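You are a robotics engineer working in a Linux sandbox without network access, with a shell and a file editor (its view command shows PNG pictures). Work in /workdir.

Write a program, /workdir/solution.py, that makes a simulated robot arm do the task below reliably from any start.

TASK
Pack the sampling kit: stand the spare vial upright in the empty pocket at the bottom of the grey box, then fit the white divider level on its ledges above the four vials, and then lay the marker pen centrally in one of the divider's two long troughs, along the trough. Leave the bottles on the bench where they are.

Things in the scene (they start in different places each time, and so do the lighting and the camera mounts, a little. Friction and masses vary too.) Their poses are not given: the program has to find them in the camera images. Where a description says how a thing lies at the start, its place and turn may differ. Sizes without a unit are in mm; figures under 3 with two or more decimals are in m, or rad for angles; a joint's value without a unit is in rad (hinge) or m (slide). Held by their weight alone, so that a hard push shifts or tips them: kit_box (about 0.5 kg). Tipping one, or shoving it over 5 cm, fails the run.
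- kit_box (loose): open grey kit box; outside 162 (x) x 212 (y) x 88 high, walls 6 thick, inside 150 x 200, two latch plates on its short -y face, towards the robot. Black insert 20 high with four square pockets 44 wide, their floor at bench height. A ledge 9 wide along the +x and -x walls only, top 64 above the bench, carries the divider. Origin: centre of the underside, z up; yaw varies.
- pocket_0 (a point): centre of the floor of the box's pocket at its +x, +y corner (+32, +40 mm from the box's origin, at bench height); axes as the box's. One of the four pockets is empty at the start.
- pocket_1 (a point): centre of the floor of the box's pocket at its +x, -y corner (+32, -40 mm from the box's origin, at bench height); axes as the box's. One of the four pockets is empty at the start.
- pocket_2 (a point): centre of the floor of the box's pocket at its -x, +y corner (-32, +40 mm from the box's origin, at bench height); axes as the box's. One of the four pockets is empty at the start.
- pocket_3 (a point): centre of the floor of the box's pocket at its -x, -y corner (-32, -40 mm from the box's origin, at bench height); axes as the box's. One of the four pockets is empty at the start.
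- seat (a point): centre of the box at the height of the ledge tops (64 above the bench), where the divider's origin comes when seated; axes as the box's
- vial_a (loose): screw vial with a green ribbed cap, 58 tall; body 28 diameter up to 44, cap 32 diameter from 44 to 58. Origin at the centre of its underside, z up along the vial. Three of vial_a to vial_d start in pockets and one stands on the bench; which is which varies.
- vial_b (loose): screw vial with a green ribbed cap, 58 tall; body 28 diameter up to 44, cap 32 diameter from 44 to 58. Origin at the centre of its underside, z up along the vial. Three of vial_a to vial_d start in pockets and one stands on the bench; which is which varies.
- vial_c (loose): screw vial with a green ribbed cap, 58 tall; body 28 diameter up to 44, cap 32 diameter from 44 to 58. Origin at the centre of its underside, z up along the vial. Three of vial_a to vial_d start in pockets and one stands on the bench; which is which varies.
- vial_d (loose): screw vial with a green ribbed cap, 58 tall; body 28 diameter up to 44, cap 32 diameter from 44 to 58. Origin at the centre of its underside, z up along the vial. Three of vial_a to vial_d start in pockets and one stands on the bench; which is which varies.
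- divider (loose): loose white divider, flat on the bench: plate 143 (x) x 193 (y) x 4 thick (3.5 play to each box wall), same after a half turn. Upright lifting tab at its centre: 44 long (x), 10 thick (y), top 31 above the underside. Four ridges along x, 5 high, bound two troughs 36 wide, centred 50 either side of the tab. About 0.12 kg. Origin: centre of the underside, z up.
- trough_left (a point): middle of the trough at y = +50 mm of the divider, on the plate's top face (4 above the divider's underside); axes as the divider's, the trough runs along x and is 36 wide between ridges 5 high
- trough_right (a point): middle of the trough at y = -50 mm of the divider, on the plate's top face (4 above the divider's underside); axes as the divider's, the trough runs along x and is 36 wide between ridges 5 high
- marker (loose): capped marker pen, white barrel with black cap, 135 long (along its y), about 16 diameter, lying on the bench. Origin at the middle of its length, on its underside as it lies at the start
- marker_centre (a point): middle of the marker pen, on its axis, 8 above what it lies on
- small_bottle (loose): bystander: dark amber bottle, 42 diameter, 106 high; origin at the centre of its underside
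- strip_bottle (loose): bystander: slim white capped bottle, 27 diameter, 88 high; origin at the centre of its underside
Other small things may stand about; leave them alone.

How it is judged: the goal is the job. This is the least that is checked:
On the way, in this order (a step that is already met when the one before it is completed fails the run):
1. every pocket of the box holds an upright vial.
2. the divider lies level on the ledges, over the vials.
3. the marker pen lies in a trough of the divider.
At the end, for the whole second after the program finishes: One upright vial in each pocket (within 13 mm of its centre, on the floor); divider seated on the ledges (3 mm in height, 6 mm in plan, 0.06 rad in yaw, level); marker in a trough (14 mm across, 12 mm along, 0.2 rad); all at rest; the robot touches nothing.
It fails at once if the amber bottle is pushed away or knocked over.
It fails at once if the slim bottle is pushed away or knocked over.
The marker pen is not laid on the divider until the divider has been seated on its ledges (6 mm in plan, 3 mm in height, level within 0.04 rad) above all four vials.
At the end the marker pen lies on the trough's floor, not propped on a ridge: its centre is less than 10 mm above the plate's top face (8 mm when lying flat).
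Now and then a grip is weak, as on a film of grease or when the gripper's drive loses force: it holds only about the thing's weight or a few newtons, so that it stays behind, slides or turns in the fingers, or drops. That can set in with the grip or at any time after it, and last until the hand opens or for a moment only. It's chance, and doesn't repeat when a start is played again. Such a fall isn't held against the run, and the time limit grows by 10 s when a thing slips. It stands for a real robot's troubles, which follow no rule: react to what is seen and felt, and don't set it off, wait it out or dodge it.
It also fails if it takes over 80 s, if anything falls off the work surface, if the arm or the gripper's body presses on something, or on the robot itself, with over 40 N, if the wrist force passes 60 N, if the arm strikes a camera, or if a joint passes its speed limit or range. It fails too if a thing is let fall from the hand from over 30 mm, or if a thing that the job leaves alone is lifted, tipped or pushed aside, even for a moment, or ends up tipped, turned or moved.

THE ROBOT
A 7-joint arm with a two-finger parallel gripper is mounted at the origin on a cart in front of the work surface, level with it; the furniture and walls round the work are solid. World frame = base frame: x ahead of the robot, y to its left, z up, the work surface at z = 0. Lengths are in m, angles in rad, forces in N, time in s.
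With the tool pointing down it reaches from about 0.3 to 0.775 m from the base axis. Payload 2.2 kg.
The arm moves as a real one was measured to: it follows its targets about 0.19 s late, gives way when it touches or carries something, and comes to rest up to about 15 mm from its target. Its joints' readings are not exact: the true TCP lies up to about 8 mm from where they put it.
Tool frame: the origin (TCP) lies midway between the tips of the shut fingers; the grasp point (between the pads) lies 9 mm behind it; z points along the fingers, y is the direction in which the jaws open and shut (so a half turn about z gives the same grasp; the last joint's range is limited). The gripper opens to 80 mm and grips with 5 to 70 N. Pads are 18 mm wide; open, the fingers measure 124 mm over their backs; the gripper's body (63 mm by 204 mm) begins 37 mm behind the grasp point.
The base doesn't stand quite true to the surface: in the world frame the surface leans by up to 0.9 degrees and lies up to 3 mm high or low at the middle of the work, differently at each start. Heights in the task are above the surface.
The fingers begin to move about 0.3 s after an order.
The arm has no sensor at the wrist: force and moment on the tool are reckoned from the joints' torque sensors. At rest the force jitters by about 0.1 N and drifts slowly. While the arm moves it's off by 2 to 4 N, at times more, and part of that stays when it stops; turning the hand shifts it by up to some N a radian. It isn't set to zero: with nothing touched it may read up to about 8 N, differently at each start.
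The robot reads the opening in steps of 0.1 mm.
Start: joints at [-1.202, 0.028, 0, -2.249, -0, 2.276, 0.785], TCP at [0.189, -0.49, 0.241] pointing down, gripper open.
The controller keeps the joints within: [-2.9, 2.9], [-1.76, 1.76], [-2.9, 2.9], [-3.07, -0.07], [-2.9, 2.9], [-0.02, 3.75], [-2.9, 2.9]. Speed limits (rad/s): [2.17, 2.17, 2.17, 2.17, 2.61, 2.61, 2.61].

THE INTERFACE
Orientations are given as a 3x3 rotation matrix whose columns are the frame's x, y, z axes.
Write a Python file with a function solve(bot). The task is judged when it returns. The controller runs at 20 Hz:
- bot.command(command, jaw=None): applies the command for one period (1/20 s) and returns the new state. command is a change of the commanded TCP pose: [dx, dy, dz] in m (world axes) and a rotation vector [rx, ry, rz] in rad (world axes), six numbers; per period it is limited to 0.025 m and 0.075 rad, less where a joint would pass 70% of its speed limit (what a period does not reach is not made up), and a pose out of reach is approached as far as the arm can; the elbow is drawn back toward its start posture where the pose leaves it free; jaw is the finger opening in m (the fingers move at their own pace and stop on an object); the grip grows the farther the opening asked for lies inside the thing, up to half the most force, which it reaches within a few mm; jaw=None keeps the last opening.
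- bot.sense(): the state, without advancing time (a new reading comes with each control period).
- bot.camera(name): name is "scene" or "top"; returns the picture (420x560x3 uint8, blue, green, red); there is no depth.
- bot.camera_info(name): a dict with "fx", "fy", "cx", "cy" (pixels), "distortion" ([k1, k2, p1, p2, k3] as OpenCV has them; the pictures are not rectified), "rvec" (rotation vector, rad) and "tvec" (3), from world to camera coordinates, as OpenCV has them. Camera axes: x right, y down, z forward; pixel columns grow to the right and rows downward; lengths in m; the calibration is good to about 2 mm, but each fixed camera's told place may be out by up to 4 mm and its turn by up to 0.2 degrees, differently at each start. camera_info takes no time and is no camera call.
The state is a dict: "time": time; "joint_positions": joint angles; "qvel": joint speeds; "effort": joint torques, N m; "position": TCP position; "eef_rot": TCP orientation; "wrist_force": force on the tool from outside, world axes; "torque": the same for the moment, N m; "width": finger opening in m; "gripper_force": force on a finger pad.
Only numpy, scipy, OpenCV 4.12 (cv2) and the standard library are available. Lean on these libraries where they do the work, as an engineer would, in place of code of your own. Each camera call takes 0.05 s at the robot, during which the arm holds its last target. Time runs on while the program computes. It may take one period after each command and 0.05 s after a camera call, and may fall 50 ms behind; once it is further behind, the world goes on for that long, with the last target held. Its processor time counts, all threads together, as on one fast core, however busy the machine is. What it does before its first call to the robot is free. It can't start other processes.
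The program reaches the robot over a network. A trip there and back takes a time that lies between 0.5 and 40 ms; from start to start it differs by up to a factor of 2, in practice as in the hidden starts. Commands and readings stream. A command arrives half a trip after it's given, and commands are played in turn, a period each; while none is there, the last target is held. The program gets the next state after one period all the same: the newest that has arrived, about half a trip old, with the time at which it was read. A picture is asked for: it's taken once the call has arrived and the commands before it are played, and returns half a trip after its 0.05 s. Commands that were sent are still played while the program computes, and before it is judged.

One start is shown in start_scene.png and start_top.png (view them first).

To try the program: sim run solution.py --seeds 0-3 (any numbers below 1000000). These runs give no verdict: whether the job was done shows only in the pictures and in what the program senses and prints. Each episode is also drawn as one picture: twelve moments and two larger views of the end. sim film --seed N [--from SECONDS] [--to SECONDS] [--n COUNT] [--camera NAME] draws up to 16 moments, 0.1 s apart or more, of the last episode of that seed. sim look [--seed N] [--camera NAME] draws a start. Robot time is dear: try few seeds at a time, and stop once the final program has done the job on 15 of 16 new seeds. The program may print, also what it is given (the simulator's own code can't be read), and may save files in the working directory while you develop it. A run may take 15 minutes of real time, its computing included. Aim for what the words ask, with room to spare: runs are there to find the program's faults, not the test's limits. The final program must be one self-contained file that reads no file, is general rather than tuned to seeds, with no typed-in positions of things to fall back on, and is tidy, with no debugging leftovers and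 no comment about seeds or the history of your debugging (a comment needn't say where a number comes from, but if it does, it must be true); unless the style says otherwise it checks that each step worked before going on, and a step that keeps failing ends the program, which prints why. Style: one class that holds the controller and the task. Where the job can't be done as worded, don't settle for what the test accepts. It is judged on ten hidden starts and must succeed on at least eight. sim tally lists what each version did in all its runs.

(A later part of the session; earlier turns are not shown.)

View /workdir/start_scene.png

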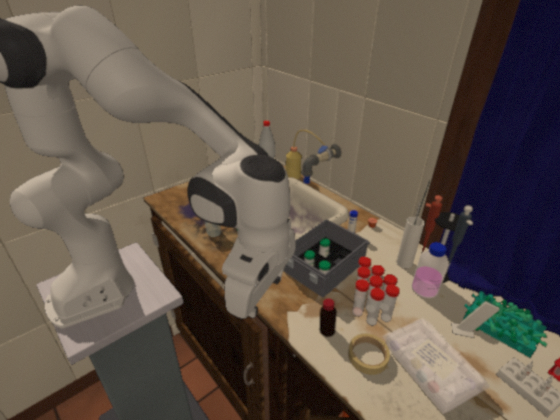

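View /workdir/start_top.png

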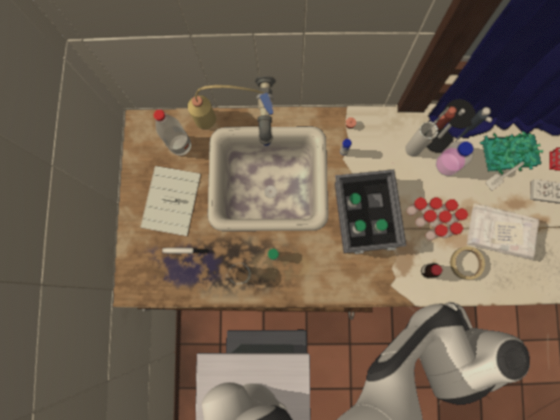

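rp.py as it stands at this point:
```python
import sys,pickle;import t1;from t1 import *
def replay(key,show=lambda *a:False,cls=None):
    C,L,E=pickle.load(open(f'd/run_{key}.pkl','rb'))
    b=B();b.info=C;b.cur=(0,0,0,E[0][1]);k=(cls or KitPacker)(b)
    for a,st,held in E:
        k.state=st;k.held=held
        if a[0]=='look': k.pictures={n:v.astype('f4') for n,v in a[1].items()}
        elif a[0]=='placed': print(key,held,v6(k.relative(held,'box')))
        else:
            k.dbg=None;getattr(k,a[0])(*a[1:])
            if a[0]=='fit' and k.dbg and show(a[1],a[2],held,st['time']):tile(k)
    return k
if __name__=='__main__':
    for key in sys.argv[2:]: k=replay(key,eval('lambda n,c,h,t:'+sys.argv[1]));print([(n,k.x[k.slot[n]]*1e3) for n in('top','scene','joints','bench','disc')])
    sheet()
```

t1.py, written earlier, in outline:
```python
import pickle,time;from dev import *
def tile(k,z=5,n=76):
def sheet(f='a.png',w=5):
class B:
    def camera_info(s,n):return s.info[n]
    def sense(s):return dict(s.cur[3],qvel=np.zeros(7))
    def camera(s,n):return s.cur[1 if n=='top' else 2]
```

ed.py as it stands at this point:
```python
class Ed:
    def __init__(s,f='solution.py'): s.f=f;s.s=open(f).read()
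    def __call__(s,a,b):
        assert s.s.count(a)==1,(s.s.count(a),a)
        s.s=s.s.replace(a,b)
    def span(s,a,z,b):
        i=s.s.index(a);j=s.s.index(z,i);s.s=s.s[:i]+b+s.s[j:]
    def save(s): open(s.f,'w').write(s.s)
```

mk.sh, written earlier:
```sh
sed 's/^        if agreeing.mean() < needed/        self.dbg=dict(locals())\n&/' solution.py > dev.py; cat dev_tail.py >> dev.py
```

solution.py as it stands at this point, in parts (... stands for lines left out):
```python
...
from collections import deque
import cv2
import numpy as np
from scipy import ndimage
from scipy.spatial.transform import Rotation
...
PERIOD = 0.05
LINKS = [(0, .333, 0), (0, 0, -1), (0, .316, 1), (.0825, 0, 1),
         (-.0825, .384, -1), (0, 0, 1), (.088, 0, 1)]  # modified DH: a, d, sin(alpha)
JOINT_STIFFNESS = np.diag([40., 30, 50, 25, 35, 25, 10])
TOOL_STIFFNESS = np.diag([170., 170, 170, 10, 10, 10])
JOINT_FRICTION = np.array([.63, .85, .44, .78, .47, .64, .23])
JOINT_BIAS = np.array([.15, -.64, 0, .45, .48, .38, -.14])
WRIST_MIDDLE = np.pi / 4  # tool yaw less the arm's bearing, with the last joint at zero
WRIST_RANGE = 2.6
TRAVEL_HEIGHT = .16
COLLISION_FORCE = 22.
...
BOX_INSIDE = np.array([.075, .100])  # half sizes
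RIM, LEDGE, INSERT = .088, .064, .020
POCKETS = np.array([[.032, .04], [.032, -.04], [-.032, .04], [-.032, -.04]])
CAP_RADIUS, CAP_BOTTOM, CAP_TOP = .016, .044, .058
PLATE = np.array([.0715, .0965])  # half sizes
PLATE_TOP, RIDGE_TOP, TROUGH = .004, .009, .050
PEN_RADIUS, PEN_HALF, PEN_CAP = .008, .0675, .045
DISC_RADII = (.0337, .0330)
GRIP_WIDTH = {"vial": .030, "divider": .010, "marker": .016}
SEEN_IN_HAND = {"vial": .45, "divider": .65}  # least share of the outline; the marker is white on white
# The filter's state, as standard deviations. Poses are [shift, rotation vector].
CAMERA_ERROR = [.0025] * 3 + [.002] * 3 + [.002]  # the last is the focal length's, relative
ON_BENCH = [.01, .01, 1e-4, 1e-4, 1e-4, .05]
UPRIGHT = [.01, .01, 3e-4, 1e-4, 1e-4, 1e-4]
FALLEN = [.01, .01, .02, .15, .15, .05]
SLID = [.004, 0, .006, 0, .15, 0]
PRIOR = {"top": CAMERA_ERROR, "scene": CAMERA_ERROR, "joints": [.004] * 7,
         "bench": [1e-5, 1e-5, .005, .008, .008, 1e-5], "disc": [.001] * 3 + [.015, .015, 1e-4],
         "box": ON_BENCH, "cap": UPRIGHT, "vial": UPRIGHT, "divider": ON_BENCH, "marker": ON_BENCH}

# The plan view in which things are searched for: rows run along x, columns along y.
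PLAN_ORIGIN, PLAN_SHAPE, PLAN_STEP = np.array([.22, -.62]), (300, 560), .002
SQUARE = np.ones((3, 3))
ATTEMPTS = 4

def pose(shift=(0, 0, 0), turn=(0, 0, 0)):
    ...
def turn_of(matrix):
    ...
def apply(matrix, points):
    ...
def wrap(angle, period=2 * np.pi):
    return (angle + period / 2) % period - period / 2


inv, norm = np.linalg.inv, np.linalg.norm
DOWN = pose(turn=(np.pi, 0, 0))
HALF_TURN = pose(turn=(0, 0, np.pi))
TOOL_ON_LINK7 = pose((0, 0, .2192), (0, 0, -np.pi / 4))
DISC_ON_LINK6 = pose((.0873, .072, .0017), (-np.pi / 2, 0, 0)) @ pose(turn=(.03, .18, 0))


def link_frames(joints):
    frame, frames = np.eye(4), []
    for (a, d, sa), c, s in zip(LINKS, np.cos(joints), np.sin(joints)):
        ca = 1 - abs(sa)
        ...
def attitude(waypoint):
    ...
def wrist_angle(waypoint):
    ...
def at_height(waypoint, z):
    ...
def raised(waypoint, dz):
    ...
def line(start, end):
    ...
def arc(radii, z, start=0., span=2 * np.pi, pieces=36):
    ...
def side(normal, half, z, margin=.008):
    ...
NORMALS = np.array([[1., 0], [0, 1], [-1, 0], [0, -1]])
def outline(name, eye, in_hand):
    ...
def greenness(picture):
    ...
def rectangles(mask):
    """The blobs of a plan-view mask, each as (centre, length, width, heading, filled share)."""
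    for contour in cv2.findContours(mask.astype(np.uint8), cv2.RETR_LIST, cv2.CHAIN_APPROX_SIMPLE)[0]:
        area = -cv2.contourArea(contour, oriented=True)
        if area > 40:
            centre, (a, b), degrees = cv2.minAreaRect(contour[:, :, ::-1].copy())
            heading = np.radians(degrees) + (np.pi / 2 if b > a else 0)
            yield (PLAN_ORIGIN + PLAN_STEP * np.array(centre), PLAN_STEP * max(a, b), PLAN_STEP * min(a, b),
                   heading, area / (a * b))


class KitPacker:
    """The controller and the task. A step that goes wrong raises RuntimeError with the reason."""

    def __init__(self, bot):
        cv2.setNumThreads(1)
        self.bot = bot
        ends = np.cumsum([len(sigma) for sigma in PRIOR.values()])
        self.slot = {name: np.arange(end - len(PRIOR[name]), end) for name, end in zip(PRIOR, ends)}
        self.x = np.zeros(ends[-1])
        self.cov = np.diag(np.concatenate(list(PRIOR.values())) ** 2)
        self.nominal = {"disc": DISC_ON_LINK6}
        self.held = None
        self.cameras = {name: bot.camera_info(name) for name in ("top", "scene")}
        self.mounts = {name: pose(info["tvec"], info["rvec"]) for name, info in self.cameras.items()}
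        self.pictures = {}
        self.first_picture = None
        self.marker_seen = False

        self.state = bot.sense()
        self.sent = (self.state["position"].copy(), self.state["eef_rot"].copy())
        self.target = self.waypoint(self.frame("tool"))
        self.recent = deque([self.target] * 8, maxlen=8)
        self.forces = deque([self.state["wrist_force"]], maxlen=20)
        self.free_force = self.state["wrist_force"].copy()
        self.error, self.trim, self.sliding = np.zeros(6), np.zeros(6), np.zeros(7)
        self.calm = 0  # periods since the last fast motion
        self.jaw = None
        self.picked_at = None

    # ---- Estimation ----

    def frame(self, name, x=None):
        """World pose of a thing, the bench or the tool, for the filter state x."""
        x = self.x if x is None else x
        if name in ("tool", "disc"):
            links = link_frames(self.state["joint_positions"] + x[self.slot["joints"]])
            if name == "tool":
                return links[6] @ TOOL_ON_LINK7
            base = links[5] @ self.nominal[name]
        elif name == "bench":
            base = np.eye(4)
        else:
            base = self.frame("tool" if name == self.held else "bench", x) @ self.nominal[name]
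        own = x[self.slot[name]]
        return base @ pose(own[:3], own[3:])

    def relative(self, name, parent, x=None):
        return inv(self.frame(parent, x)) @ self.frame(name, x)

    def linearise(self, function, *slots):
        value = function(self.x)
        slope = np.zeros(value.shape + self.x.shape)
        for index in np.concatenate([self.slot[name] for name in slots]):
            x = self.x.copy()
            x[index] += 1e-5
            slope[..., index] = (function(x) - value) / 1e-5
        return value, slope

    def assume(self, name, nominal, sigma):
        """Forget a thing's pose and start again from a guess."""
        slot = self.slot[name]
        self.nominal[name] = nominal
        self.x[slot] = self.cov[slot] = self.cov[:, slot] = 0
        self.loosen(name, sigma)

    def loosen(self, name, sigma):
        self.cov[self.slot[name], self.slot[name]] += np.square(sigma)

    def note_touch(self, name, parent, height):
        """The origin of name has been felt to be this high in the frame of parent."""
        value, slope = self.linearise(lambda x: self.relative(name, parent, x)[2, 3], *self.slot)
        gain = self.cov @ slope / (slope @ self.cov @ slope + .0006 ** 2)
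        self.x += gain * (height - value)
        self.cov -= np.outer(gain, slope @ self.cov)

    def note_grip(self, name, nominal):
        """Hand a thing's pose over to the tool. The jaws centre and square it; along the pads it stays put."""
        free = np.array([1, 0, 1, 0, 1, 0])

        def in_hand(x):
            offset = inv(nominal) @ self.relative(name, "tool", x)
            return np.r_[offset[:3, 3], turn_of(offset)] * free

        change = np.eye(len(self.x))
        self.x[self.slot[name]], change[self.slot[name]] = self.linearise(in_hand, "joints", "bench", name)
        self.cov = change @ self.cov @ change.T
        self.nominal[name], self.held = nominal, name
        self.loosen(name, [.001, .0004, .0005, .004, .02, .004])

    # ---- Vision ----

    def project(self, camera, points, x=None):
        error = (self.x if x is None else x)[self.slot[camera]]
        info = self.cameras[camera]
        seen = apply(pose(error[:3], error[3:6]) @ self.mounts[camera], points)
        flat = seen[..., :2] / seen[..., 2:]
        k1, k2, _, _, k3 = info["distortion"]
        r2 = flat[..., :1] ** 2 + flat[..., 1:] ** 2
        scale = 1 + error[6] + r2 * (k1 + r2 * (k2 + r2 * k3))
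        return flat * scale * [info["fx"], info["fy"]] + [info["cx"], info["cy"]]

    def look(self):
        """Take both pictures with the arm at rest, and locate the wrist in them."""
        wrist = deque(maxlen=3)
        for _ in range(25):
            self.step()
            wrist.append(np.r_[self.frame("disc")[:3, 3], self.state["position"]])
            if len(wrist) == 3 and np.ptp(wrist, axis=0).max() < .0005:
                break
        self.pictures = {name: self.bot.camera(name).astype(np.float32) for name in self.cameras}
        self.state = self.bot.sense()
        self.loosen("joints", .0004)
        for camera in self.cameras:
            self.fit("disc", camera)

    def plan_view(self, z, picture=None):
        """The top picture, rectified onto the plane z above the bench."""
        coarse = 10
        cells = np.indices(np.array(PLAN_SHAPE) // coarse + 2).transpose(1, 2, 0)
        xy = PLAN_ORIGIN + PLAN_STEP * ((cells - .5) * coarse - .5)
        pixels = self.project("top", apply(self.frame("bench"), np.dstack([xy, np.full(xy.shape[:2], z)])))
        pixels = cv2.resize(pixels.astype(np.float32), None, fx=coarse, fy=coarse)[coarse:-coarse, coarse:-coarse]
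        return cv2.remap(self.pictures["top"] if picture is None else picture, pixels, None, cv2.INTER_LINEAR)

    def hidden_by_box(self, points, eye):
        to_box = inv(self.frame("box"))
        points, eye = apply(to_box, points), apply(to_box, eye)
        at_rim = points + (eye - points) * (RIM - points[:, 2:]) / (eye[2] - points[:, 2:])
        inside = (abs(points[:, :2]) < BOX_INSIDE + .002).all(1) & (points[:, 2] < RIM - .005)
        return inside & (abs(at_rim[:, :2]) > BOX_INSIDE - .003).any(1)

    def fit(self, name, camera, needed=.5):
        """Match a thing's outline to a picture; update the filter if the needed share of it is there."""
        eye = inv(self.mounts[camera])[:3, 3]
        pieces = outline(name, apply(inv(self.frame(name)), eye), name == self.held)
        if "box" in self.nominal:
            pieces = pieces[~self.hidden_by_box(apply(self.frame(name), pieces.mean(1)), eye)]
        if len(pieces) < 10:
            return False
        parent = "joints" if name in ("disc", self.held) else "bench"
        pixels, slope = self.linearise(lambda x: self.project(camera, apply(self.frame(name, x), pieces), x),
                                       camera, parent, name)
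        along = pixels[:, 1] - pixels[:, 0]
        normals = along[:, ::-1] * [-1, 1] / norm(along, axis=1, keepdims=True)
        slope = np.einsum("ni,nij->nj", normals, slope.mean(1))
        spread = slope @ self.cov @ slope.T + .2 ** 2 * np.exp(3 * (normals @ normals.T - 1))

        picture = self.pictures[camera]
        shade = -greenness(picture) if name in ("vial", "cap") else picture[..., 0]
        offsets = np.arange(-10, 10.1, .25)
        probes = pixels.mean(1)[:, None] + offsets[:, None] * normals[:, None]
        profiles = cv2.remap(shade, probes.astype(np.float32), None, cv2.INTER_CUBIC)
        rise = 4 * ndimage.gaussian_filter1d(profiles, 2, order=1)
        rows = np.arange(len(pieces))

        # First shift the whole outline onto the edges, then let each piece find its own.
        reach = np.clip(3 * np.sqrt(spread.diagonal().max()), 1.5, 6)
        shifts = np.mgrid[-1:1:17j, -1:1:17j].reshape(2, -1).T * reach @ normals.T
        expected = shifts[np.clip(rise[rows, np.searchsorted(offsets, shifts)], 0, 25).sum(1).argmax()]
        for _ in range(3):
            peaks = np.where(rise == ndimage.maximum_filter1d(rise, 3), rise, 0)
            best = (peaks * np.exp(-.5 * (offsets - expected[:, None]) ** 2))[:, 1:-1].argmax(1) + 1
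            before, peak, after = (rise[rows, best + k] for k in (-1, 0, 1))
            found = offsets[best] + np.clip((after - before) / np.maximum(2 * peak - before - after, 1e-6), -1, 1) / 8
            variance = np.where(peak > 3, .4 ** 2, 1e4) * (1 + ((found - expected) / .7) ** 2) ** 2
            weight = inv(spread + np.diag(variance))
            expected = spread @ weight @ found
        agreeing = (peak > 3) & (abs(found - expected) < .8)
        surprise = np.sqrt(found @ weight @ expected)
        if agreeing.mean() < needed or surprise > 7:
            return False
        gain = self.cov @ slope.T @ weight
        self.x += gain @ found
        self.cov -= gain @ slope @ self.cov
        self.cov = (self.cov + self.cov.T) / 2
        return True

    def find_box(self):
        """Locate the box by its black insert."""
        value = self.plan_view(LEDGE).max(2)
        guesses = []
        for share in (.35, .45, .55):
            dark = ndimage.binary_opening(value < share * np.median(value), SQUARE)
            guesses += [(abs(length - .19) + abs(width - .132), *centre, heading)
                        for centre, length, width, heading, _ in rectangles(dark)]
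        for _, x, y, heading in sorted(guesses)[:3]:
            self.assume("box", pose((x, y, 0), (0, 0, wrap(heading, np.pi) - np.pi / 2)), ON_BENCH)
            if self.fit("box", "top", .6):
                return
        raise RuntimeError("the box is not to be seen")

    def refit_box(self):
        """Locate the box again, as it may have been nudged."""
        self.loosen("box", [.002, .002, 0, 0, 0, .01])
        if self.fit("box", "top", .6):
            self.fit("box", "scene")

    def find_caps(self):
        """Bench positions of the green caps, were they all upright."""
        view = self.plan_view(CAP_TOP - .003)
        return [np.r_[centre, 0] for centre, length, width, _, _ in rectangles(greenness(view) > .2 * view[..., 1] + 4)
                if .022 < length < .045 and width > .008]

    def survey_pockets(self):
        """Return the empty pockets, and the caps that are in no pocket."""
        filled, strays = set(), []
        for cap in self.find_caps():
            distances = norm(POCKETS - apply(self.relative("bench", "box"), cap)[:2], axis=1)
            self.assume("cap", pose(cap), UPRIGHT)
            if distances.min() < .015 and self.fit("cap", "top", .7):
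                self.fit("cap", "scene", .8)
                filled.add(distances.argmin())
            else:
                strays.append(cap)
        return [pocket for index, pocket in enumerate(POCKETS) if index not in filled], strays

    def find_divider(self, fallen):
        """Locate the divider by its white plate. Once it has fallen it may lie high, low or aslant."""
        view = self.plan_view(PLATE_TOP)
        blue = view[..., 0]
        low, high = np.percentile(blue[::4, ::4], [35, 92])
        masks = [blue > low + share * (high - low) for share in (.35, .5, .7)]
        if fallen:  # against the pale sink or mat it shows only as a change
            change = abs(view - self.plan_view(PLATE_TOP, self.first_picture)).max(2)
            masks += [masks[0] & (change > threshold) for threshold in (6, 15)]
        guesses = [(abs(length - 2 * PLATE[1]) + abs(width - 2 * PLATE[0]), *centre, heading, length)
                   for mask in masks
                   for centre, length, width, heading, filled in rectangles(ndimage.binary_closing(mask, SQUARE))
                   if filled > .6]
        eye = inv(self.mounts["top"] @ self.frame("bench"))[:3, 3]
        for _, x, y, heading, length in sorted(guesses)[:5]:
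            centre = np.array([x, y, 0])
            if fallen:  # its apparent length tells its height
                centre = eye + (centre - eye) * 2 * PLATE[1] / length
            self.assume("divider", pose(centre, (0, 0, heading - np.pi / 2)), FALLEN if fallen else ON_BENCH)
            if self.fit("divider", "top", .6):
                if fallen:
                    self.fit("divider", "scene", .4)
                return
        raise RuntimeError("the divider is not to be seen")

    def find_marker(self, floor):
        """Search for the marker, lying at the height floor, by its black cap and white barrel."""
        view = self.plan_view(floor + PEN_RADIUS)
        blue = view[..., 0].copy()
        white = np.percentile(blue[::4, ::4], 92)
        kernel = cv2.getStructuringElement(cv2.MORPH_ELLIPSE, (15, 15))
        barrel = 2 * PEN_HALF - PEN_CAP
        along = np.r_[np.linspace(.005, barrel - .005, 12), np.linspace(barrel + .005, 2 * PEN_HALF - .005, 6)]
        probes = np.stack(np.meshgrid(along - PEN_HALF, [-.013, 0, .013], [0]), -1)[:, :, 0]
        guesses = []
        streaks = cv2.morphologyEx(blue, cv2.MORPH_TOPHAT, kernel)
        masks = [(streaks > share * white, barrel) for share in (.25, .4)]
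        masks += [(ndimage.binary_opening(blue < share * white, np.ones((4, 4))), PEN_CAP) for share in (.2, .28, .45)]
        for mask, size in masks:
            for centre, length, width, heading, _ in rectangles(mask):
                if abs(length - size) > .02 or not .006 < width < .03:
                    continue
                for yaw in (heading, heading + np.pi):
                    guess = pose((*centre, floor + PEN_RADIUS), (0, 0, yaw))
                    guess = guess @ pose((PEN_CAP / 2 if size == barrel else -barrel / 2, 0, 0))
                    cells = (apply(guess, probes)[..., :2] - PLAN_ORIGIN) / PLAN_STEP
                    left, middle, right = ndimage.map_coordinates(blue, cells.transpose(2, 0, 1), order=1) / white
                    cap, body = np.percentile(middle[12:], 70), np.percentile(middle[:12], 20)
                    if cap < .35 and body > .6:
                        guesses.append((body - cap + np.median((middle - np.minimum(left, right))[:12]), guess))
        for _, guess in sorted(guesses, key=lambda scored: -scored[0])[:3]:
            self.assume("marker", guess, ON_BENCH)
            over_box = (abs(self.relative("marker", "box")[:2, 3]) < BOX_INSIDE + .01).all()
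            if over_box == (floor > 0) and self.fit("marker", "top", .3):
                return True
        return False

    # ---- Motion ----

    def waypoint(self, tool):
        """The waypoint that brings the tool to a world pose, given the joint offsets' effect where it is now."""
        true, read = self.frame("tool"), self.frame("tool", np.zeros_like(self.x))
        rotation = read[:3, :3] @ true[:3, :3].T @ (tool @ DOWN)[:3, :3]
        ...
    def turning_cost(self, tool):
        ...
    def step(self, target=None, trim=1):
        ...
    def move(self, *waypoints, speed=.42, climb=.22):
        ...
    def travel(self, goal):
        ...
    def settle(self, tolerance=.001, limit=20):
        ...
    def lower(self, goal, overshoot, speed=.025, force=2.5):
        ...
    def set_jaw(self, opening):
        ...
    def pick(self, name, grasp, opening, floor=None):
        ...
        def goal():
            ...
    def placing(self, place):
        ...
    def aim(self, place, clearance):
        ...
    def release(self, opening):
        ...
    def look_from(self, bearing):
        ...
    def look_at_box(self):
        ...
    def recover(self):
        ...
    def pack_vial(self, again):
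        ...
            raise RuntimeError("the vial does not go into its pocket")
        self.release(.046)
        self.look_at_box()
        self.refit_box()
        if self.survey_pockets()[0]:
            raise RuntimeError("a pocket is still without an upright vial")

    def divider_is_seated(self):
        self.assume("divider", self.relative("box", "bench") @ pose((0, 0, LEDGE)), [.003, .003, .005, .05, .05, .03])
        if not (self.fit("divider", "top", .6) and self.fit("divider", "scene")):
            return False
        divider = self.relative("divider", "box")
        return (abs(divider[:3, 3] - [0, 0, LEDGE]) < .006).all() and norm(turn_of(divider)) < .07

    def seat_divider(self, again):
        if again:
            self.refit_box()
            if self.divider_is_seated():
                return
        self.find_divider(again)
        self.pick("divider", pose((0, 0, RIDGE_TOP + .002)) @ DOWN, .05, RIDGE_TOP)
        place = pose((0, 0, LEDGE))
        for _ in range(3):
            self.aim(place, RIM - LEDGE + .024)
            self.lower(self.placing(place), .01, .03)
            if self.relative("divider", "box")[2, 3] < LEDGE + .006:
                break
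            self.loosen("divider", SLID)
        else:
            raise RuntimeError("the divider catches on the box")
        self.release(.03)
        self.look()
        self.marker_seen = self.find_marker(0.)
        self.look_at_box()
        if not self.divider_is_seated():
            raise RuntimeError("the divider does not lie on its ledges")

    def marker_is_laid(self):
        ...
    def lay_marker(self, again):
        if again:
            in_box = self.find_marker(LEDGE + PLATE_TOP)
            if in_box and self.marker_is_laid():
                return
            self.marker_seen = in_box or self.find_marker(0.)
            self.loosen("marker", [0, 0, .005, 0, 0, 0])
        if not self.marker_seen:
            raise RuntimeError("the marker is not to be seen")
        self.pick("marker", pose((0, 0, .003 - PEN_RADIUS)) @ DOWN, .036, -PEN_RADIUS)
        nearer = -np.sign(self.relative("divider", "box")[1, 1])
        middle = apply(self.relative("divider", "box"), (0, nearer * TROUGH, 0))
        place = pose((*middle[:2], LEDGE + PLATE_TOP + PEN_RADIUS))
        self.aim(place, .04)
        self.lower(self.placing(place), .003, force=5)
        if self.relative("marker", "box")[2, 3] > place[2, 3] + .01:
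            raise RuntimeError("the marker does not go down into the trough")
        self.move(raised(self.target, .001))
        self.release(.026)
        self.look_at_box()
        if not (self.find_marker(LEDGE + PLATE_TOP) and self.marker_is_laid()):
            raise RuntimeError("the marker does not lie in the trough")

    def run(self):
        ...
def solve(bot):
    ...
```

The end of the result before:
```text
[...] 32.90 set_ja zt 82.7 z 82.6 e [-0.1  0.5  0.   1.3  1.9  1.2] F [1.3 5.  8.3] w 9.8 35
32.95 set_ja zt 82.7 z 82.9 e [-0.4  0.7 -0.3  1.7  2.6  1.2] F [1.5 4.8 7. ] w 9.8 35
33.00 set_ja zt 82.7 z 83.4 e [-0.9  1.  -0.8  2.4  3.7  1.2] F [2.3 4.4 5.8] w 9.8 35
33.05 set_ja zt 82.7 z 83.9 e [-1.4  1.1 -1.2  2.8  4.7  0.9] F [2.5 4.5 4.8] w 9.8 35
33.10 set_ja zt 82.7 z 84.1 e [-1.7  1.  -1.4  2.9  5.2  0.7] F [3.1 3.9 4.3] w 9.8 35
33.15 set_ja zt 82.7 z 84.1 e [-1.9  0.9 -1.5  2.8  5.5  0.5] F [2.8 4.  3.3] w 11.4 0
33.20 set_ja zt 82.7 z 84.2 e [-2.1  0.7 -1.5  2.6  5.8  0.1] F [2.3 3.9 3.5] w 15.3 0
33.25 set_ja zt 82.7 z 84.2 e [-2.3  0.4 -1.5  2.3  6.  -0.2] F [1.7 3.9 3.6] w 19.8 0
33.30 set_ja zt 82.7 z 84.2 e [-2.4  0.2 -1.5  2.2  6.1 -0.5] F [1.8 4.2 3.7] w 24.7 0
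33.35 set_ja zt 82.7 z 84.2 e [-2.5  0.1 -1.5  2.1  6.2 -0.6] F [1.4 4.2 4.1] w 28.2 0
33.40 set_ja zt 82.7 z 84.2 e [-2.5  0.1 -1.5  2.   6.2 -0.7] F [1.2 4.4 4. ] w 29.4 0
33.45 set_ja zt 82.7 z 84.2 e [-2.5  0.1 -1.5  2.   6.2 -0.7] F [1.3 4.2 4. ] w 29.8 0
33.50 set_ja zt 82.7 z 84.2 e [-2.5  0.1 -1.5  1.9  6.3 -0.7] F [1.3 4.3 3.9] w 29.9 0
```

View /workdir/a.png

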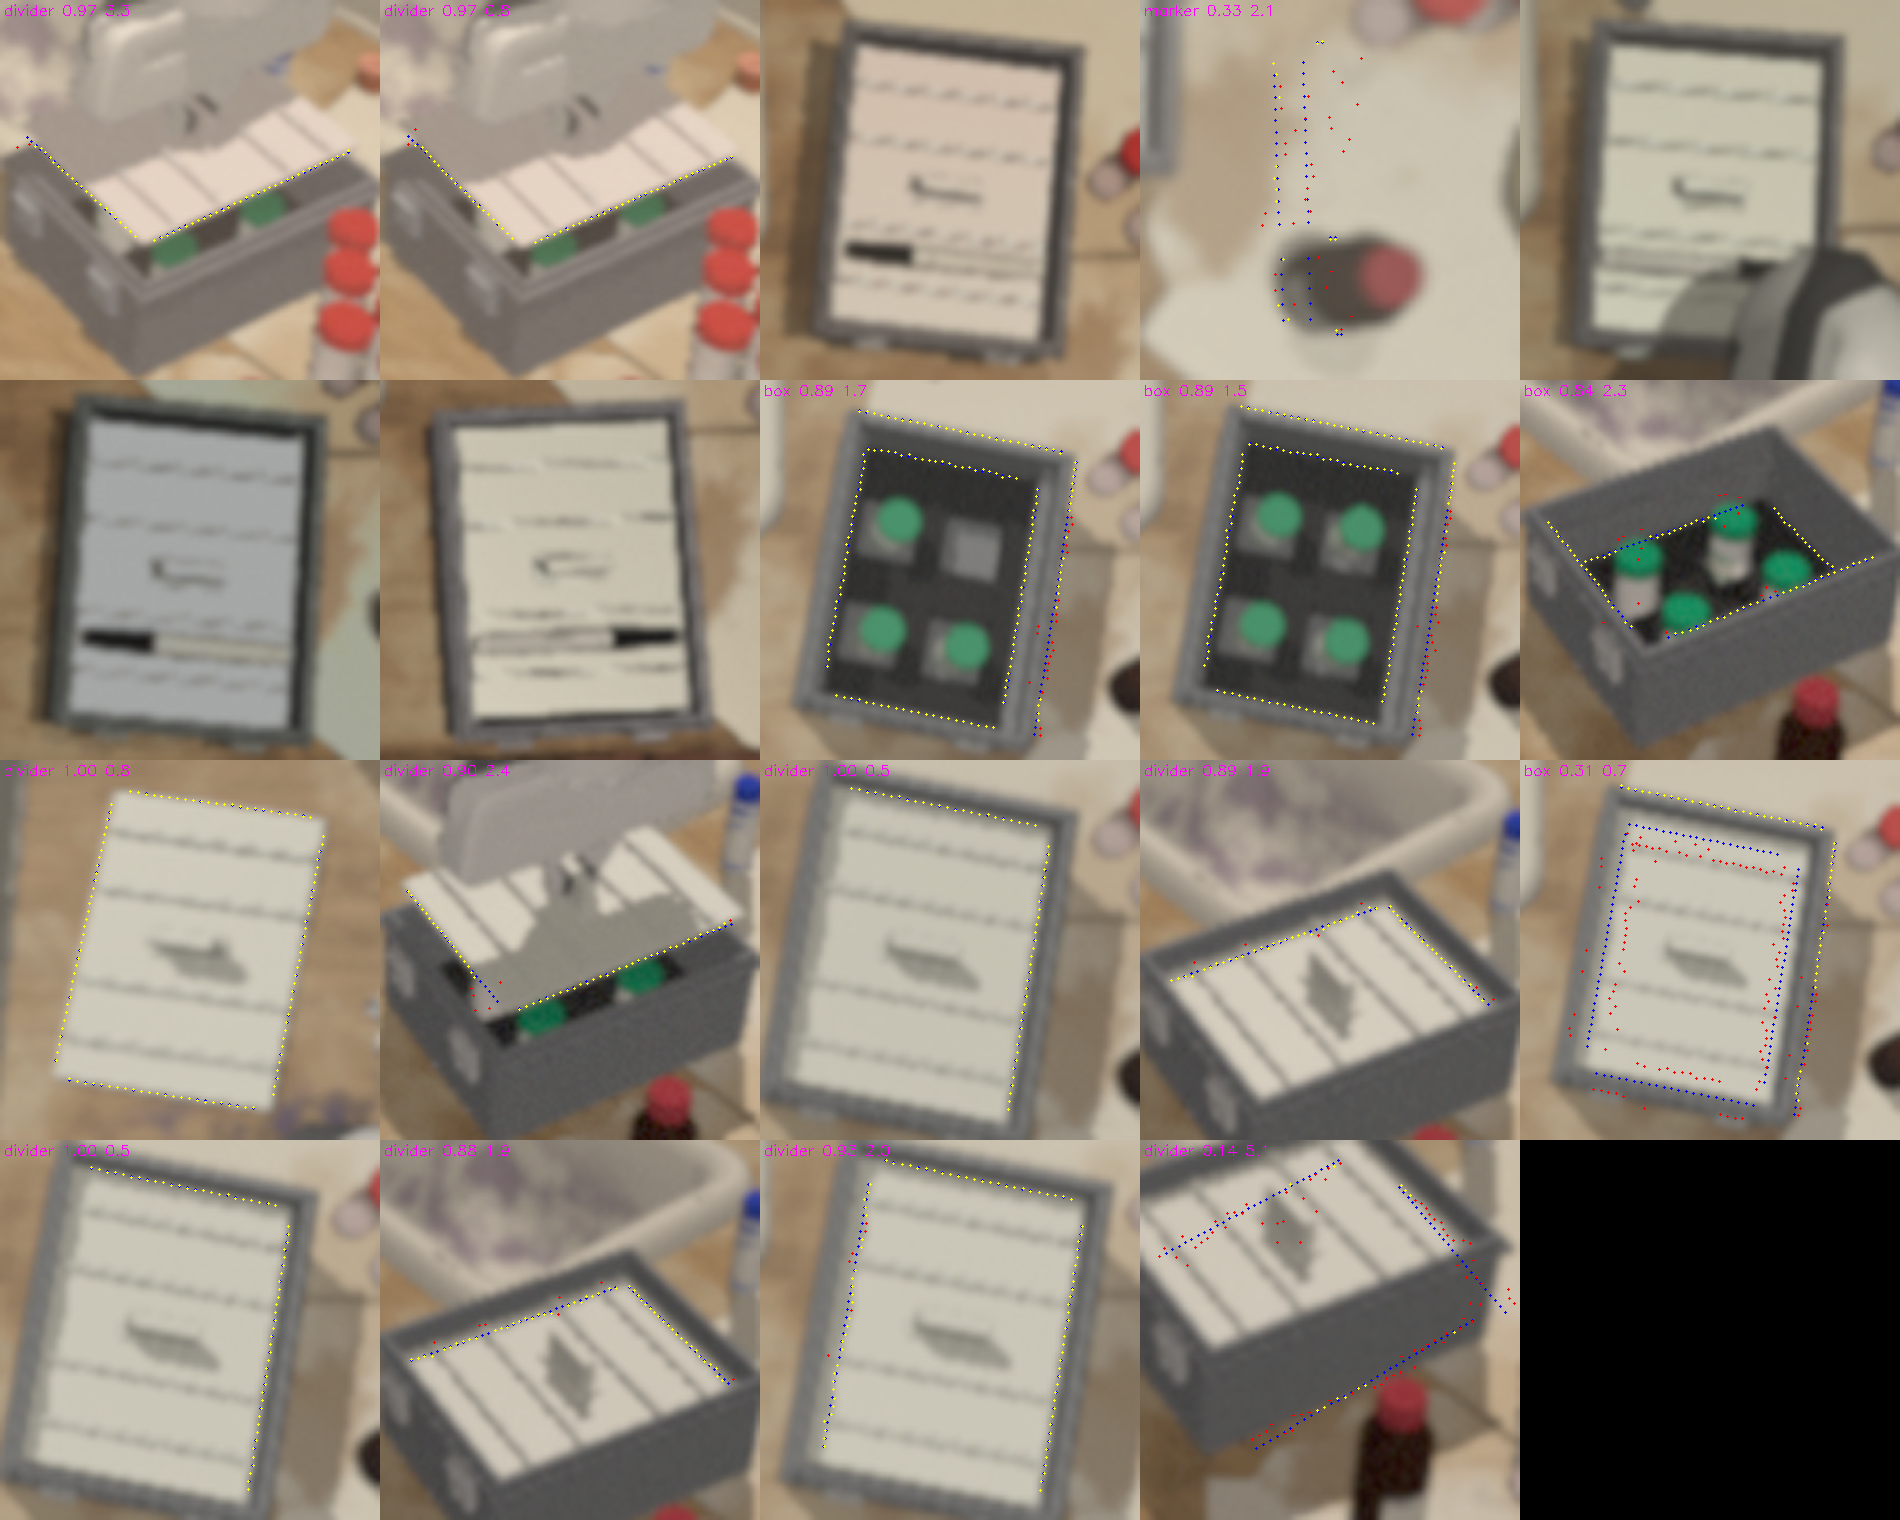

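```bash
cd /workdir; cat > cal2.py <<'E'
import glob,dev;from rp import *
dev.PRIOR['disc']=[.002,.002,.005,.02,.02,1e-4]
X=[]
for f in sorted(glob.glob('d/run_*.pkl')):
    C,L,E=pickle.load(open(f,'rb'));b=B();b.info=C;b.cur=(0,0,0,E[0][1]);k=KitPacker(b);o=[]
    for a,st,held in E:
        k.state=st;k.held=held
        if a[0]=='look': k.pictures={n:v.astype('f4') for n,v in a[1].items()}
        elif a[0]=='placed':
            v=v6(k.relative(held,'box'));o.append(v[:3])
            if held=='marker':break
            h={'vial':0,'divider':64}[held]
            if abs(v[2]-h)<4:k.note_touch(held,'box',h/1e3)
        else:
            if a[0]=='note_touch':o.append(round(1e3*(k.relative(a[1],a[2])[2,3]-a[3]),1))
            getattr(k,a[0])(*a[1:])
    print(f[6:11],*o,k.x[k.slot['disc']]*1e3);X.append(k.x*1e3)
X=np.array(X)
for n in('top','scene','joints','bench','disc'):print(n,X[:,k.slot[n]].mean(0),X[:,k.slot[n]].std(0))
E
python3 cal2.py
```

```text
24791 [32.4 40.8  0.2] 4.9 [-0.1  0.9 66.3] 0.6 [  0.4 -46.5  78.5] [-0.7 -1.1  2.5  0.1 -0.9 -0. ]
28009 [32.8 43.3  3.6] 5.0 [-0.6  1.1 63.9] -0.2 [ -0.9 -47.3  79.2] [-0.7 -0.6  0.7  6.5 -1.5 -0. ]
2945. [31.9 41.5  0.3] 5.8 [-2.1  1.4 66. ] 1.0 0.5 [ -2.9 -47.7  83.8] [-0.4 -1.1  1.7 -0.5 -3.6 -0. ]
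31716 [32.5 41.5  0.9] 2.4 [-0.4  1.4 64.4] -1.0 [ -0.  -48.1  77.5] [-1.  -2.1  1.4  1.5 -3.7 -0. ]
45780 [32.  43.6  0.5] 6.4 [-0.5  1.5 64.5] 0.4 [ 12.5 -43.   90.2] [-0.8 -1.5  1.3 10.4 -9.3 -0. ]
48823 [34.3 41.2  1.5] 4.9 [-0.8  1.  66.6] -0.1 [ -0.8 -47.4  77.4] [-1.4 -1.5  2.5  1.2 -0.2  0. ]
57603 [33.8 42.5  1.4] 5.7 [-1.5  0.5 64.3] -0.6 [ -0.6 -47.6  77.6] [-0.2 -0.9  1.   0.5  0.7 -0. ]
61415 [32.4 40.5  1.4] 4.2 [-0.   1.1 66.8] -0.3 [  0.5 -46.6  78.1] [-0.6 -1.1  2.1 -1.9 -3.3  0. ]
65225 [33.6 42.7 -0.1] 4.5 1.5 [ 0.   0.9 65.5] -0.6 [  2.3 -46.5  77.9] [-1.1 -1.9  2.4  5.9 -5.  -0. ]
78432 [33.2 43.4  2.8] 6.7 [-3.1  1.6 83.3] [-2.3  1.8 66.8] 0.2 [ -2.5 -44.6  76.8] [-1.2 -3.9  3.5  2.5 -0.2 -0. ]
82118 [34.3 43.2  2.6] 2.7 [-0.5  2.5 65.6] -0.8 [  4.7 -48.8  78.1] [-1.1 -1.8  1.5  0.7  7.7  0. ]
96760 [33.5 41.5  2.5] 2.1 [-0.3  1.3 67. ] -0.2 [  1.1 -47.6  78.2] [-0.1 -2.   1.5 -5.8  5.6  0. ]
top [-1.1  1.4  1.1  1.4  0.9 -0.5 -0.6] [0.8 1.7 1.2 1.3 1.  1.2 0.8]
scene [-0.4  1.4 -0.9  1.6 -0.7  0.7  0.1] [1.1 1.1 1.1 1.2 1.3 1.1 0.9]
joints [-0.2  2.3  3.2 -4.8  0.8  2.6 -4.6] [1.1 0.6 1.6 0.8 0.8 0.8 1.1]
bench [ 0.  -0.   0.7  2.7 -0.9  0. ] [0.  0.  4.7 6.4 6.5 0. ]
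disc [-0.8 -1.6  1.9  1.8 -1.1 -0. ] [0.4 0.8 0.7 4.  4.4 0. ]
```

```bash
cd /workdir; cat > mkcal2.py <<'E'
s=open('dev.py').read()
def R(a,b):
    global s
    assert a in s,a
    s=s.replace(a,b)
R('"box": ON_BENCH,','"g":[.004]*3+[.003]*3+[.01]*2+[.004]*7+[.002]*3,"box": ON_BENCH,')
R('"disc": [.001] * 3','"disc": [.003] * 3')
R('+ x[self.slot["joints"]])','+ x[self.slot["joints"]]+x[self.slot["g"]][8:15]-self.state["effort"]*np.array([0,x[self.slot["g"]][0]/30,0,x[self.slot["g"]][1]/20,0,0,0]))')
R('camera, parent, name)','camera, parent, name,"g")')
R('scale = 1 + error[6]','scale = 1 + r2*(self.x if x is None else x)[self.slot["g"]][6+(camera=="top")]+ error[6]')
R('self.relative(name, parent, x)[2, 3],','self.relative(name, parent, x)[2, 3]-x[self.slot["g"]][3:6]@[name=="tool",parent=="divider",name=="vial"],')
R('apply(self.frame(name, x), pieces), x),','apply(self.frame(name, x), pieces+np.array([0,0,1])*x[self.slot["g"]][15]*(name==self.held=="divider")), x),')
open('cal.py','w').write(s)
E
python3 mkcal2.py; cat > cal3.py <<'E'
import glob,pickle;from t1 import B;from cal import *
G=None;X=[]
for f in sorted(glob.glob('d/run_*.pkl')):
    C,L,E=pickle.load(open(f,'rb'));b=B();b.info=C;b.cur=(0,0,0,E[0][1]);k=KitPacker(b);o=[]
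    ix=np.r_[k.slot['disc'],k.slot['g']]
    if G: k.x[ix]=G[0];k.cov[np.ix_(ix,ix)]=G[1]
    for a,st,held in E:
        k.state=st;k.held=held
        if a[0]=='look': k.pictures={n:v.astype('f4') for n,v in a[1].items()}
        elif a[0]=='placed':
            v=v6(k.relative(held,'box'));o.append(v[:3])
            if held=='marker':break
            h={'vial':0,'divider':64}[held]
            if abs(v[2]-h)<4:k.note_touch(held,'box',h/1e3)
        else:
            if a[0]=='note_touch':o.append(round(1e3*(k.relative(a[1],a[2])[2,3]-a[3]),1))
            getattr(k,a[0])(*a[1:])
    G=(k.x[ix],k.cov[np.ix_(ix,ix)]);print(f[6:11],*o,v6(k.relative('divider','box'))[:3]);X.append(k.x*1e3)
print(G[0]*1e3);print(np.sqrt(G[1].diagonal())*1e3);X=np.array(X)
for n in('top','scene','joints','bench'):print(n,X[:,k.slot[n]].mean(0),X[:,k.slot[n]].std(0))
E
python3 cal3.py
```

```text
24791 [32.5 40.4  0.9] 4.0 [ 0.   0.5 65.3] 2.6 [  1.1 -46.8  78.8] [ 0.6  1.6 65.6]
28009 [32.5 43.4  3.3] 1.3 [ 0.1  0.4 63.1] 0.6 [ -1.5 -47.9  79.3] [-0.6  0.9 66. ]
2945. [31.6 41.5 -0.2] 1.7 [-1.7  1.  64.9] 2.2 1.8 [ -2.8 -48.1  84.1] [ 0.7  1.6 65.6]
31716 [32.5 41.5  0.8] 0.9 [ 0.1  0.7 63.5] -0.4 [  0.7 -48.9  77.2] [ 1.9  1.2 65.2]
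45780 [31.6 44.1 -0.1] 2.1 [ 0.4  0.9 63.8] 1.1 [ 12.3 -43.1  90.1] [ 0.6  1.2 64.9]
48823 [34.1 41.4  1.3] 1.9 [-0.4  0.4 66.1] 1.0 [ -0.3 -48.   77.7] [ 0.1  1.4 65.7]
57603 [33.2 43.1  0.7] 2.5 [-1.3  0.1 63.4] 0.1 [ -0.5 -48.1  77.3] [-0.4  2.1 61.8]
61415 [32.  41.2  0.7] 1.1 [ 0.2  0.7 65.7] 0.7 [  0.9 -47.   78.3] [ 0.4  2.2 65.3]
65225 [33.5 43.3 -0.6] 1.6 1.8 [ 0.7  0.3 64.9] 0.6 [  2.5 -47.   78. ] [ 1.6  1.8 65.3]
78432 [32.6 44.   2. ] 4.0 [-1.2  0.3 83.3] [-0.8  0.5 66. ] 1.4 [ -1.8 -46.1  77.6] [-1.2  2.8 65.4]
82118 [33.8 43.4  2.3] -0.1 [-0.3  2.  64.4] -0.2 [  5.  -49.4  77.8] [ 3.4 -1.2 61.1]
96760 [33.1 42.9  1.4] -1.1 [-0.6  1.1 65.1] 0.0 [  1.1 -48.4  78.1] [ 1.2  0.6 65.9]
[ -0.2  -1.3   1.8  -0.5  -1.   -0.   -0.8   1.2   0.    0.2   0.4   0.9   8.6  -6.4   0.9   1.9   2.4  -3.9   3.5   6.7 -15.5   2.7   0.    0. ]
[0.3 0.5 0.6 2.4 2.2 0.1 0.6 1.1 4.  0.8 0.3 0.3 4.2 1.4 1.2 1.2 1.2 1.6 2.9 2.2 2.5 0.4 2.  2. ]
top [-1.4  0.6 -0.3  0.8  1.2 -0.4 -0.1] [1.  1.7 1.1 1.3 1.  1.1 0.7]
scene [-0.3  0.5 -1.1  1.4 -0.8  0.9 -0. ] [1.  1.3 1.  1.2 1.2 1.2 0.7]
joints [-0.3  1.5 -0.4 -2.1  0.7  0.4 -2.3] [0.6 0.8 0.7 0.8 1.8 1.8 1.1]
bench [ 0.   0.   0.1  2.9 -0.1  0. ] [0.  0.  4.4 6.4 6.5 0. ]
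```

```bash
cd /workdir; python3 - <<'E'
from ed import Ed
R=Ed()
R("pose((.0873, .072, .0017), (-np.pi / 2, 0, 0))","pose((.0873, .0702, .0022), (-np.pi / 2, 0, 0))")
R('''        """Match a thing's outline to a picture; update the filter if the needed share of it is there."""''','''        """Match a thing's outline to a picture and update the filter. Returns the share found, 0 if too little."""''')
R('''        if len(pieces) < 10:
            return False''','''        if len(pieces) < 10:
            return 0.''')
R('''surprise > 7:
            return False''','''surprise > 7:
            return 0.''')
R('''        self.cov = (self.cov + self.cov.T) / 2
        return True''','''        self.cov = (self.cov + self.cov.T) / 2
        return agreeing.mean()''')
R('''            variance = np.where''','''            if name == self.held == "divider":
                found -= self.plate_edge_shift(camera, pieces, normals, profiles[rows, np.maximum(best - 10, 0)],
                                               profiles[rows, np.minimum(best + 10, len(offsets) - 1)])
            variance = np.where''')
R('''    def fit(self''','''    def plate_edge_shift(self, camera, pieces, normals, outside, inside):
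        """Pixels by which a lit top face draws the plate's lower edge upward. Its side is shaded like the hand's."""
        on_hand = np.mgrid[0:1, -.06:.06:7j, -.09:-.07:3j].reshape(3, -1).T
        pixels = self.project(camera, apply(self.frame("tool"), on_hand))
        side_shade = np.median(ndimage.map_coordinates(self.pictures[camera][..., 0], pixels.T[::-1], order=1))
        lower, upper = (self.project(camera, apply(self.frame("divider"), pieces.mean(1) + [0, 0, z]))
                        for z in (0, PLATE_TOP))
        share = np.clip((inside - side_shade) / np.maximum(inside - outside, 1), 0, 1)
        return share * ((upper - lower) * normals).sum(1)

    def fit(self''')
R.span("        guesses = [(abs(length - 2 * PLATE[1])","    # ---- Motion",'''        blobs = sorted((abs(length - 2 * PLATE[1]) + abs(width - 2 * PLATE[0]), *centre, heading - np.pi / 2)
                       for mask in masks
                       for centre, length, width, heading, filled in rectangles(ndimage.binary_closing(mask, SQUARE))
                       if filled > .6)
        for _, x, y, yaw in blobs[:4]:
            if fallen:
                if self.fit_fallen_divider(np.array([x, y, 0]), yaw):
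                    return
            else:
                self.assume("divider", pose((x, y, 0), (0, 0, yaw)), ON_BENCH)
                if self.fit("divider", "top", .7):
                    return
        raise RuntimeError("the divider is not to be seen")

    def fit_fallen_divider(self, spot, yaw):
        """Try heights along the top camera's ray through spot, and keep the one both cameras agree on best."""
        eye = inv(self.mounts["top"] @ self.frame("bench"))[:3, 3]
        x, cov, trials = self.x, self.cov, []
        for z in np.arange(-.12, .1, .03):
            self.x, self.cov = x.copy(), cov.copy()
            self.assume("divider", pose(spot + (eye - spot) * z / eye[2], (0, 0, yaw)), FALLEN)
            score = self.fit("divider", "top", .6)
            score = score and score * self.fit("divider", "scene", .45)
            trials.append((score, self.x, self.cov, self.nominal["divider"]))
        score, self.x, self.cov, self.nominal["divider"] = max(trials, key=lambda trial: trial[0])
        if not score:
            self.x, self.cov = x, cov
        return score > 0

    def find_marker_on_bench(self):
        """Search for the marker by its white barrel, with a black cap at one end."""
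        blue = self.plan_view(PEN_RADIUS)[..., 0].copy()
        white = np.percentile(blue[::4, ::4], 92)
        streaks = cv2.morphologyEx(blue, cv2.MORPH_TOPHAT, cv2.getStructuringElement(cv2.MORPH_ELLIPSE, (15, 15)))
        for share in (.4, .3, .5, .2):
            for centre, length, width, heading, _ in rectangles(streaks > share * white):
                if abs(length - (2 * PEN_HALF - PEN_CAP)) > .02 or not .006 < width < .03:
                    continue
                for yaw in (heading, heading + np.pi):
                    guess = pose((*centre, PEN_RADIUS), (0, 0, yaw)) @ pose((PEN_CAP / 2, 0, 0))
                    cap = apply(guess, np.outer(PEN_HALF - PEN_CAP * np.linspace(.2, .8, 5), [1, 0, 0]))
                    if ndimage.map_coordinates(blue, (cap[:, :2] - PLAN_ORIGIN).T / PLAN_STEP, order=1).mean() > white / 2:
                        continue
                    self.assume("marker", guess, ON_BENCH)
                    if self.fit("marker", "top", .75):
                        return True
        return False

    def find_marker_on_divider(self):
        """Search for the marker by its black cap alone: the barrel hardly shows on the white plate."""
        z = LEDGE + PLATE_TOP + PEN_RADIUS
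        blue = self.plan_view(z)[..., 0]
        cells = PLAN_ORIGIN + PLAN_STEP * np.indices(PLAN_SHAPE).transpose(1, 2, 0)
        box = self.relative("box", "bench")
        on_plate = (abs((cells - box[:2, 3]) @ box[:2, :2]) < PLATE - .006).all(2)
        darkness = np.clip(.55 - blue / np.median(blue[on_plate]), 0, 1) * on_plate
        labels, count = ndimage.label(ndimage.binary_opening(darkness > .05, SQUARE))
        if not count:
            return False
        cap = labels == 1 + np.argmax(ndimage.sum_labels(darkness ** 2, labels, np.arange(1, count + 1)))
        points, weights = cells[cap], darkness[cap]
        centre = np.average(points, axis=0, weights=weights)
        outward = np.linalg.eigh(np.cov(points.T, aweights=weights))[1][:, 1]
        outward *= np.sign(outward @ (centre - box[:2, 3]))
        along = (points - centre) @ outward
        middle = centre + outward * (along.min() - PLAN_STEP - (PEN_HALF - PEN_CAP))
        self.assume("marker", pose((*middle, z), (0, 0, np.arctan2(outward[1], outward[0]))), [.001] * 6)
        return .025 < np.ptp(along) < .055

''')
R("ndimage.map_coordinates(blue, (cap[:, :2] - PLAN_ORIGIN).T / PLAN_STEP, order=1).mean() > white / 2:\n                        continue\n                    self.assume","XX")
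R.span("                for yaw in (heading, heading + np.pi):","        return False\n\n    def find_marker_on_divider",'''                guesses = [pose((*centre, PEN_RADIUS), (0, 0, yaw)) @ pose((PEN_CAP / 2, 0, 0))
                           for yaw in (heading, heading + np.pi)]
                self.assume("marker", min(guesses, key=cap_shade), ON_BENCH)
                if self.fit("marker", "top", .65):
                    return True
''')
R('''        blue = self.plan_view(PEN_RADIUS)[..., 0].copy()
''','''        view = self.plan_view(PEN_RADIUS)
        blue, grey = view[..., 0].copy(), view.mean(2)

        def cap_shade(guess):
            cap = apply(guess, np.outer(PEN_HALF - PEN_CAP * np.linspace(.2, .8, 5), [1, 0, 0]))
            return ndimage.map_coordinates(grey, (cap[:, :2] - PLAN_ORIGIN).T / PLAN_STEP, order=1).mean()

''')
R.span("    def divider_is_seated","        self.find_divider(again)",'''    def seat_divider(self, again):
        if again:
            self.refit_box()
''')
R('''        self.marker_seen = self.find_marker(0.)
        self.look_at_box()
        if not self.divider_is_seated():
''','''        self.marker_seen = self.find_marker_on_bench()
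        self.look_at_box()
        self.assume("divider", self.relative("box", "bench") @ place, [.003, .003, 1e-4, 1e-4, 1e-4, .03])
        if not self.fit("divider", "top", .6) or abs(self.relative("divider", "box")[:2, 3]).max() > .007:
''')
R("< LEDGE + .006:","< LEDGE + .0065:")
R("in_box = self.find_marker(LEDGE + PLATE_TOP)","in_box = self.find_marker_on_divider()")
R("in_box or self.find_marker(0.)","in_box or self.find_marker_on_bench()")
R("self.find_marker(LEDGE + PLATE_TOP) and","self.find_marker_on_divider() and")
R.span("        nearer = ","        place = pose((*middle",'''        middle = apply(self.relative("divider", "box"), (0, -TROUGH, 0))
''')
R("place = pose((*middle[:2], LEDGE","place = pose((middle[0] / 2, middle[1], LEDGE")
R("        middle = apply(self.relative(\"divider\", \"box\"), (0, -TROUGH, 0))\n","        # The marker is nearly as long as the box is wide, so it goes between the trough's middle and the box's.\n        middle = apply(self.relative(\"divider\", \"box\"), (0, -TROUGH, 0))\n")
R.save()
E
sh mk.sh; cat > ev.py <<'E'
import glob,pickle,sys;from t1 import *
def go(mode):
  O=[]
  for f in sorted(glob.glob('d/run_*.pkl')):
    C,L,E=pickle.load(open(f,'rb'));b=B();b.info=C;b.cur=(0,0,0,E[0][1]);k=KitPacker(b);o=[];low=None;fin=None;n=0;mk=False;ml=None
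    if 'noshift' in mode:k.plate_edge_shift=lambda *a:0
    for a,st,held in E:
        k.state=st;k.held=held
        if a[0]=='look':
            k.pictures={n:v.astype('f4') for n,v in a[1].items()}
            if low is not None and held is None:
                n+=1
                if n==1:o.append(k.find_marker_on_bench() and round(k.dbg['agreeing'].mean(),2))
                if n==2:
                    k.assume("divider", k.relative("box", "bench") @ pose((0,0,LEDGE)), [.003, .003, 1e-4, 1e-4, 1e-4, .03]);k.fit('divider','top');fin=v6(k.relative('divider','box'))
            if mk and held is None: mk=False;o+=[ml[:3],k.find_marker_on_divider(),v6(k.relative('marker','box'))[[0,1,5]],k.find_marker_on_bench()]
        elif a[0]=='placed':
            T=k.relative(held,'box');v=v6(T if T[0,0]>0 else T@HALF_TURN)
            if held=='divider':low=v;o.append(v[:3])
            if held=='marker':mk=True;ml=v
        else:
            getattr(k,a[0])(*a[1:])
            if 'top' in mode and a[0]=='fit' and a[1]==held=='divider':k.fit('divider','top',.2)
    O.append((fin-low)[[0,1,2,5]])
    if 'v' in mode:print(f[6:11],O[-1],*o)
  print(mode,np.mean(O,0),np.std(O,0))
for m in sys.argv[1:]:go(m)
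E
python3 ev.py v noshift top
```

```text
24791 [ 0.4  2.3 -3.5 -2.9] [ 0.8 -0.4 67.5] 1.0 [  1.1 -47.8  81.6] True [   -1.6   -49.3 -3130.9] False
28009 [-0.6  2.3 -1.7 -2.5] [ 0.5 -0.7 65.7] 1.0 [ -0.6 -48.6  81.4] True [ -3.5 -49.1   5.6] False
2945. [ 2.3  1.3 -2.5 -8. ] [-1.1  0.8 66.5] 1.0 [ -2.1 -48.3  85.7] True [   -1.    -48.  -3139.7] False
31716 [ 1.7  0.9 -1.4 -7.3] [ 0.5  0.3 65.4] 0.96 [  1.9 -49.   79.3] True [  1.7 -46.8 -14.7] False
45780 [ 0.   1.7 -1.2 -4.3] [ 0.8 -0.  65.2] 1.0 [-649.7 -144.2   12.8] False [-274.9 -552.2  -82.4] True [-11.3 -47.6  86. ] True [    2.6   -51.4 -3128.5] False
48823 [ 0.2  2.1 -4.3 -2.9] [ 0.3 -0.5 68.3] 1.0 [ -0.3 -49.   80.5] True [ -2.5 -52.1 -14.8] False
57603 [-1.1  2.2 -1.7 -5.4] [ 0.1 -0.5 65.7] 1.0 [  1.2 -47.5 118.1] True [  -1.1  -49.7 3130. ] False
61415 [ 0.2  2.8 -4.5 -3.2] [ 0.6 -0.1 68.5] 1.0 [  0.9 -47.9  81.3] True [  -2.   -51.2 3137.7] False
65225 [ 0.9  1.9 -2.2 -4. ] [ 1.1  0.1 66.2] 1.0 [  2.6 -47.3  79.6] True [    1.5   -50.9 -3141.3] False
78432 [ 0.4  3.8 -5.7 -2.3] [-1.  -1.2 86.7] [-1.2 -0.8 69.7] 1.0 [ -2.  -47.2  81.3] True [    0.2   -49.8 -3126. ] False
82118 [-0.4  0.2 -3.1 -2.9] [ 0.4  1.3 67.1] 1.0 [  5.  -49.8  80.3] True [   2.7  -56.2 3129.6] False
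96760 [ 0.8  1.1 -4.  -1.9] [ 1.   0.1 68. ] 0.98 [  1.6 -49.3  81.6] True [  2.5 -49.   22.9] False
v [ 0.4  1.9 -3.  -4. ] [0.9 0.9 1.4 1.9]
noshift [ 0.3  1.6 -3.6 -5.1] [1.1 0.9 1.2 2.5]
top [ 2.3  1.2 -1.6 -3.8] [0.9 0.8 1.  3. ]
```

```bash
cd /workdir; sed -i 's/(.0873, .0702, .0022)/(.0873, .0742, .0022)/' solution.py; sh mk.sh; python3 ev.py v
```

```text
24791 [ 1.1  1.6 -1.9 -2.2] [-0.   0.3 65.9] 1.0 [  0.6 -47.3  79.7] True [   -1.7   -49.3 -3131.8] False
28009 [-0.   1.7 -0.2 -2.2] [-0.1 -0.1 64.2] 1.0 [ -1.1 -48.2  79.8] True [ -3.5 -49.1   4.2] False
2945. [ 3.2  0.7 -0.8 -7.4] [-2.   1.3 64.8] 1.0 [ -2.4 -48.   84. ] True [   -1.1   -48.  -3140.2] False
31716 [ 2.5  0.4 -0.1 -6.2] [-0.4  0.8 64.1] 0.96 [  0.1 -48.6  77.5] True [  1.9 -46.8 -13.7] False
45780 [ 0.7  0.8  0.2 -2.9] [ 0.1  0.8 63.8] 1.0 [-645.6 -143.5   12.9] False [-274.6 -557.3  -70.6] True [ -1.3 -46.4  83.8] True [    2.4   -51.5 -3129.6] False
48823 [ 1.   1.5 -2.9 -1.8] [-0.6  0.1 66.9] 1.0 [ -0.6 -48.6  79.1] True [ -0.9 -52.  -16.5] False
57603 [-0.1  1.6 -0.3 -4.3] [-0.9  0.1 64.3] 1.0 [ -0.5 -47.9  77.7] True [  -1.1  -49.6 3130.2] False
61415 [ 1.   2.2 -3.  -2.4] [-0.2  0.5 67. ] 1.0 [  0.5 -47.5  79.8] True [  -1.9  -51.1 3139.2] False
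65225 [ 1.6  1.6 -1.3 -3.4] [ 0.3  0.4 65.3] 1.0 [  2.4 -47.   78.3] True [   1.5  -51.  3140.4] False
78432 [ 1.2  3.1 -4.7 -2.4] [-1.9 -0.3 85.2] [-2.1  0.  68.7] 1.0 [ -2.5 -46.6  79.3] True [   -0.    -49.7 -3124.7] False
82118 [ 0.6 -0.2 -1.6 -1.4] [-0.6  1.7 65.6] 1.0 [  5.  -49.6  78.8] True [   2.8  -56.1 3130.1] False
96760 [ 1.5  0.3 -2.7 -2.4] [ 0.2  0.9 66.7] 0.98 [  1.3 -48.6  79.8] True [  2.5 -48.9  22.1] False
v [ 1.2  1.3 -1.6 -3.2] [0.9 0.9 1.4 1.7]
```

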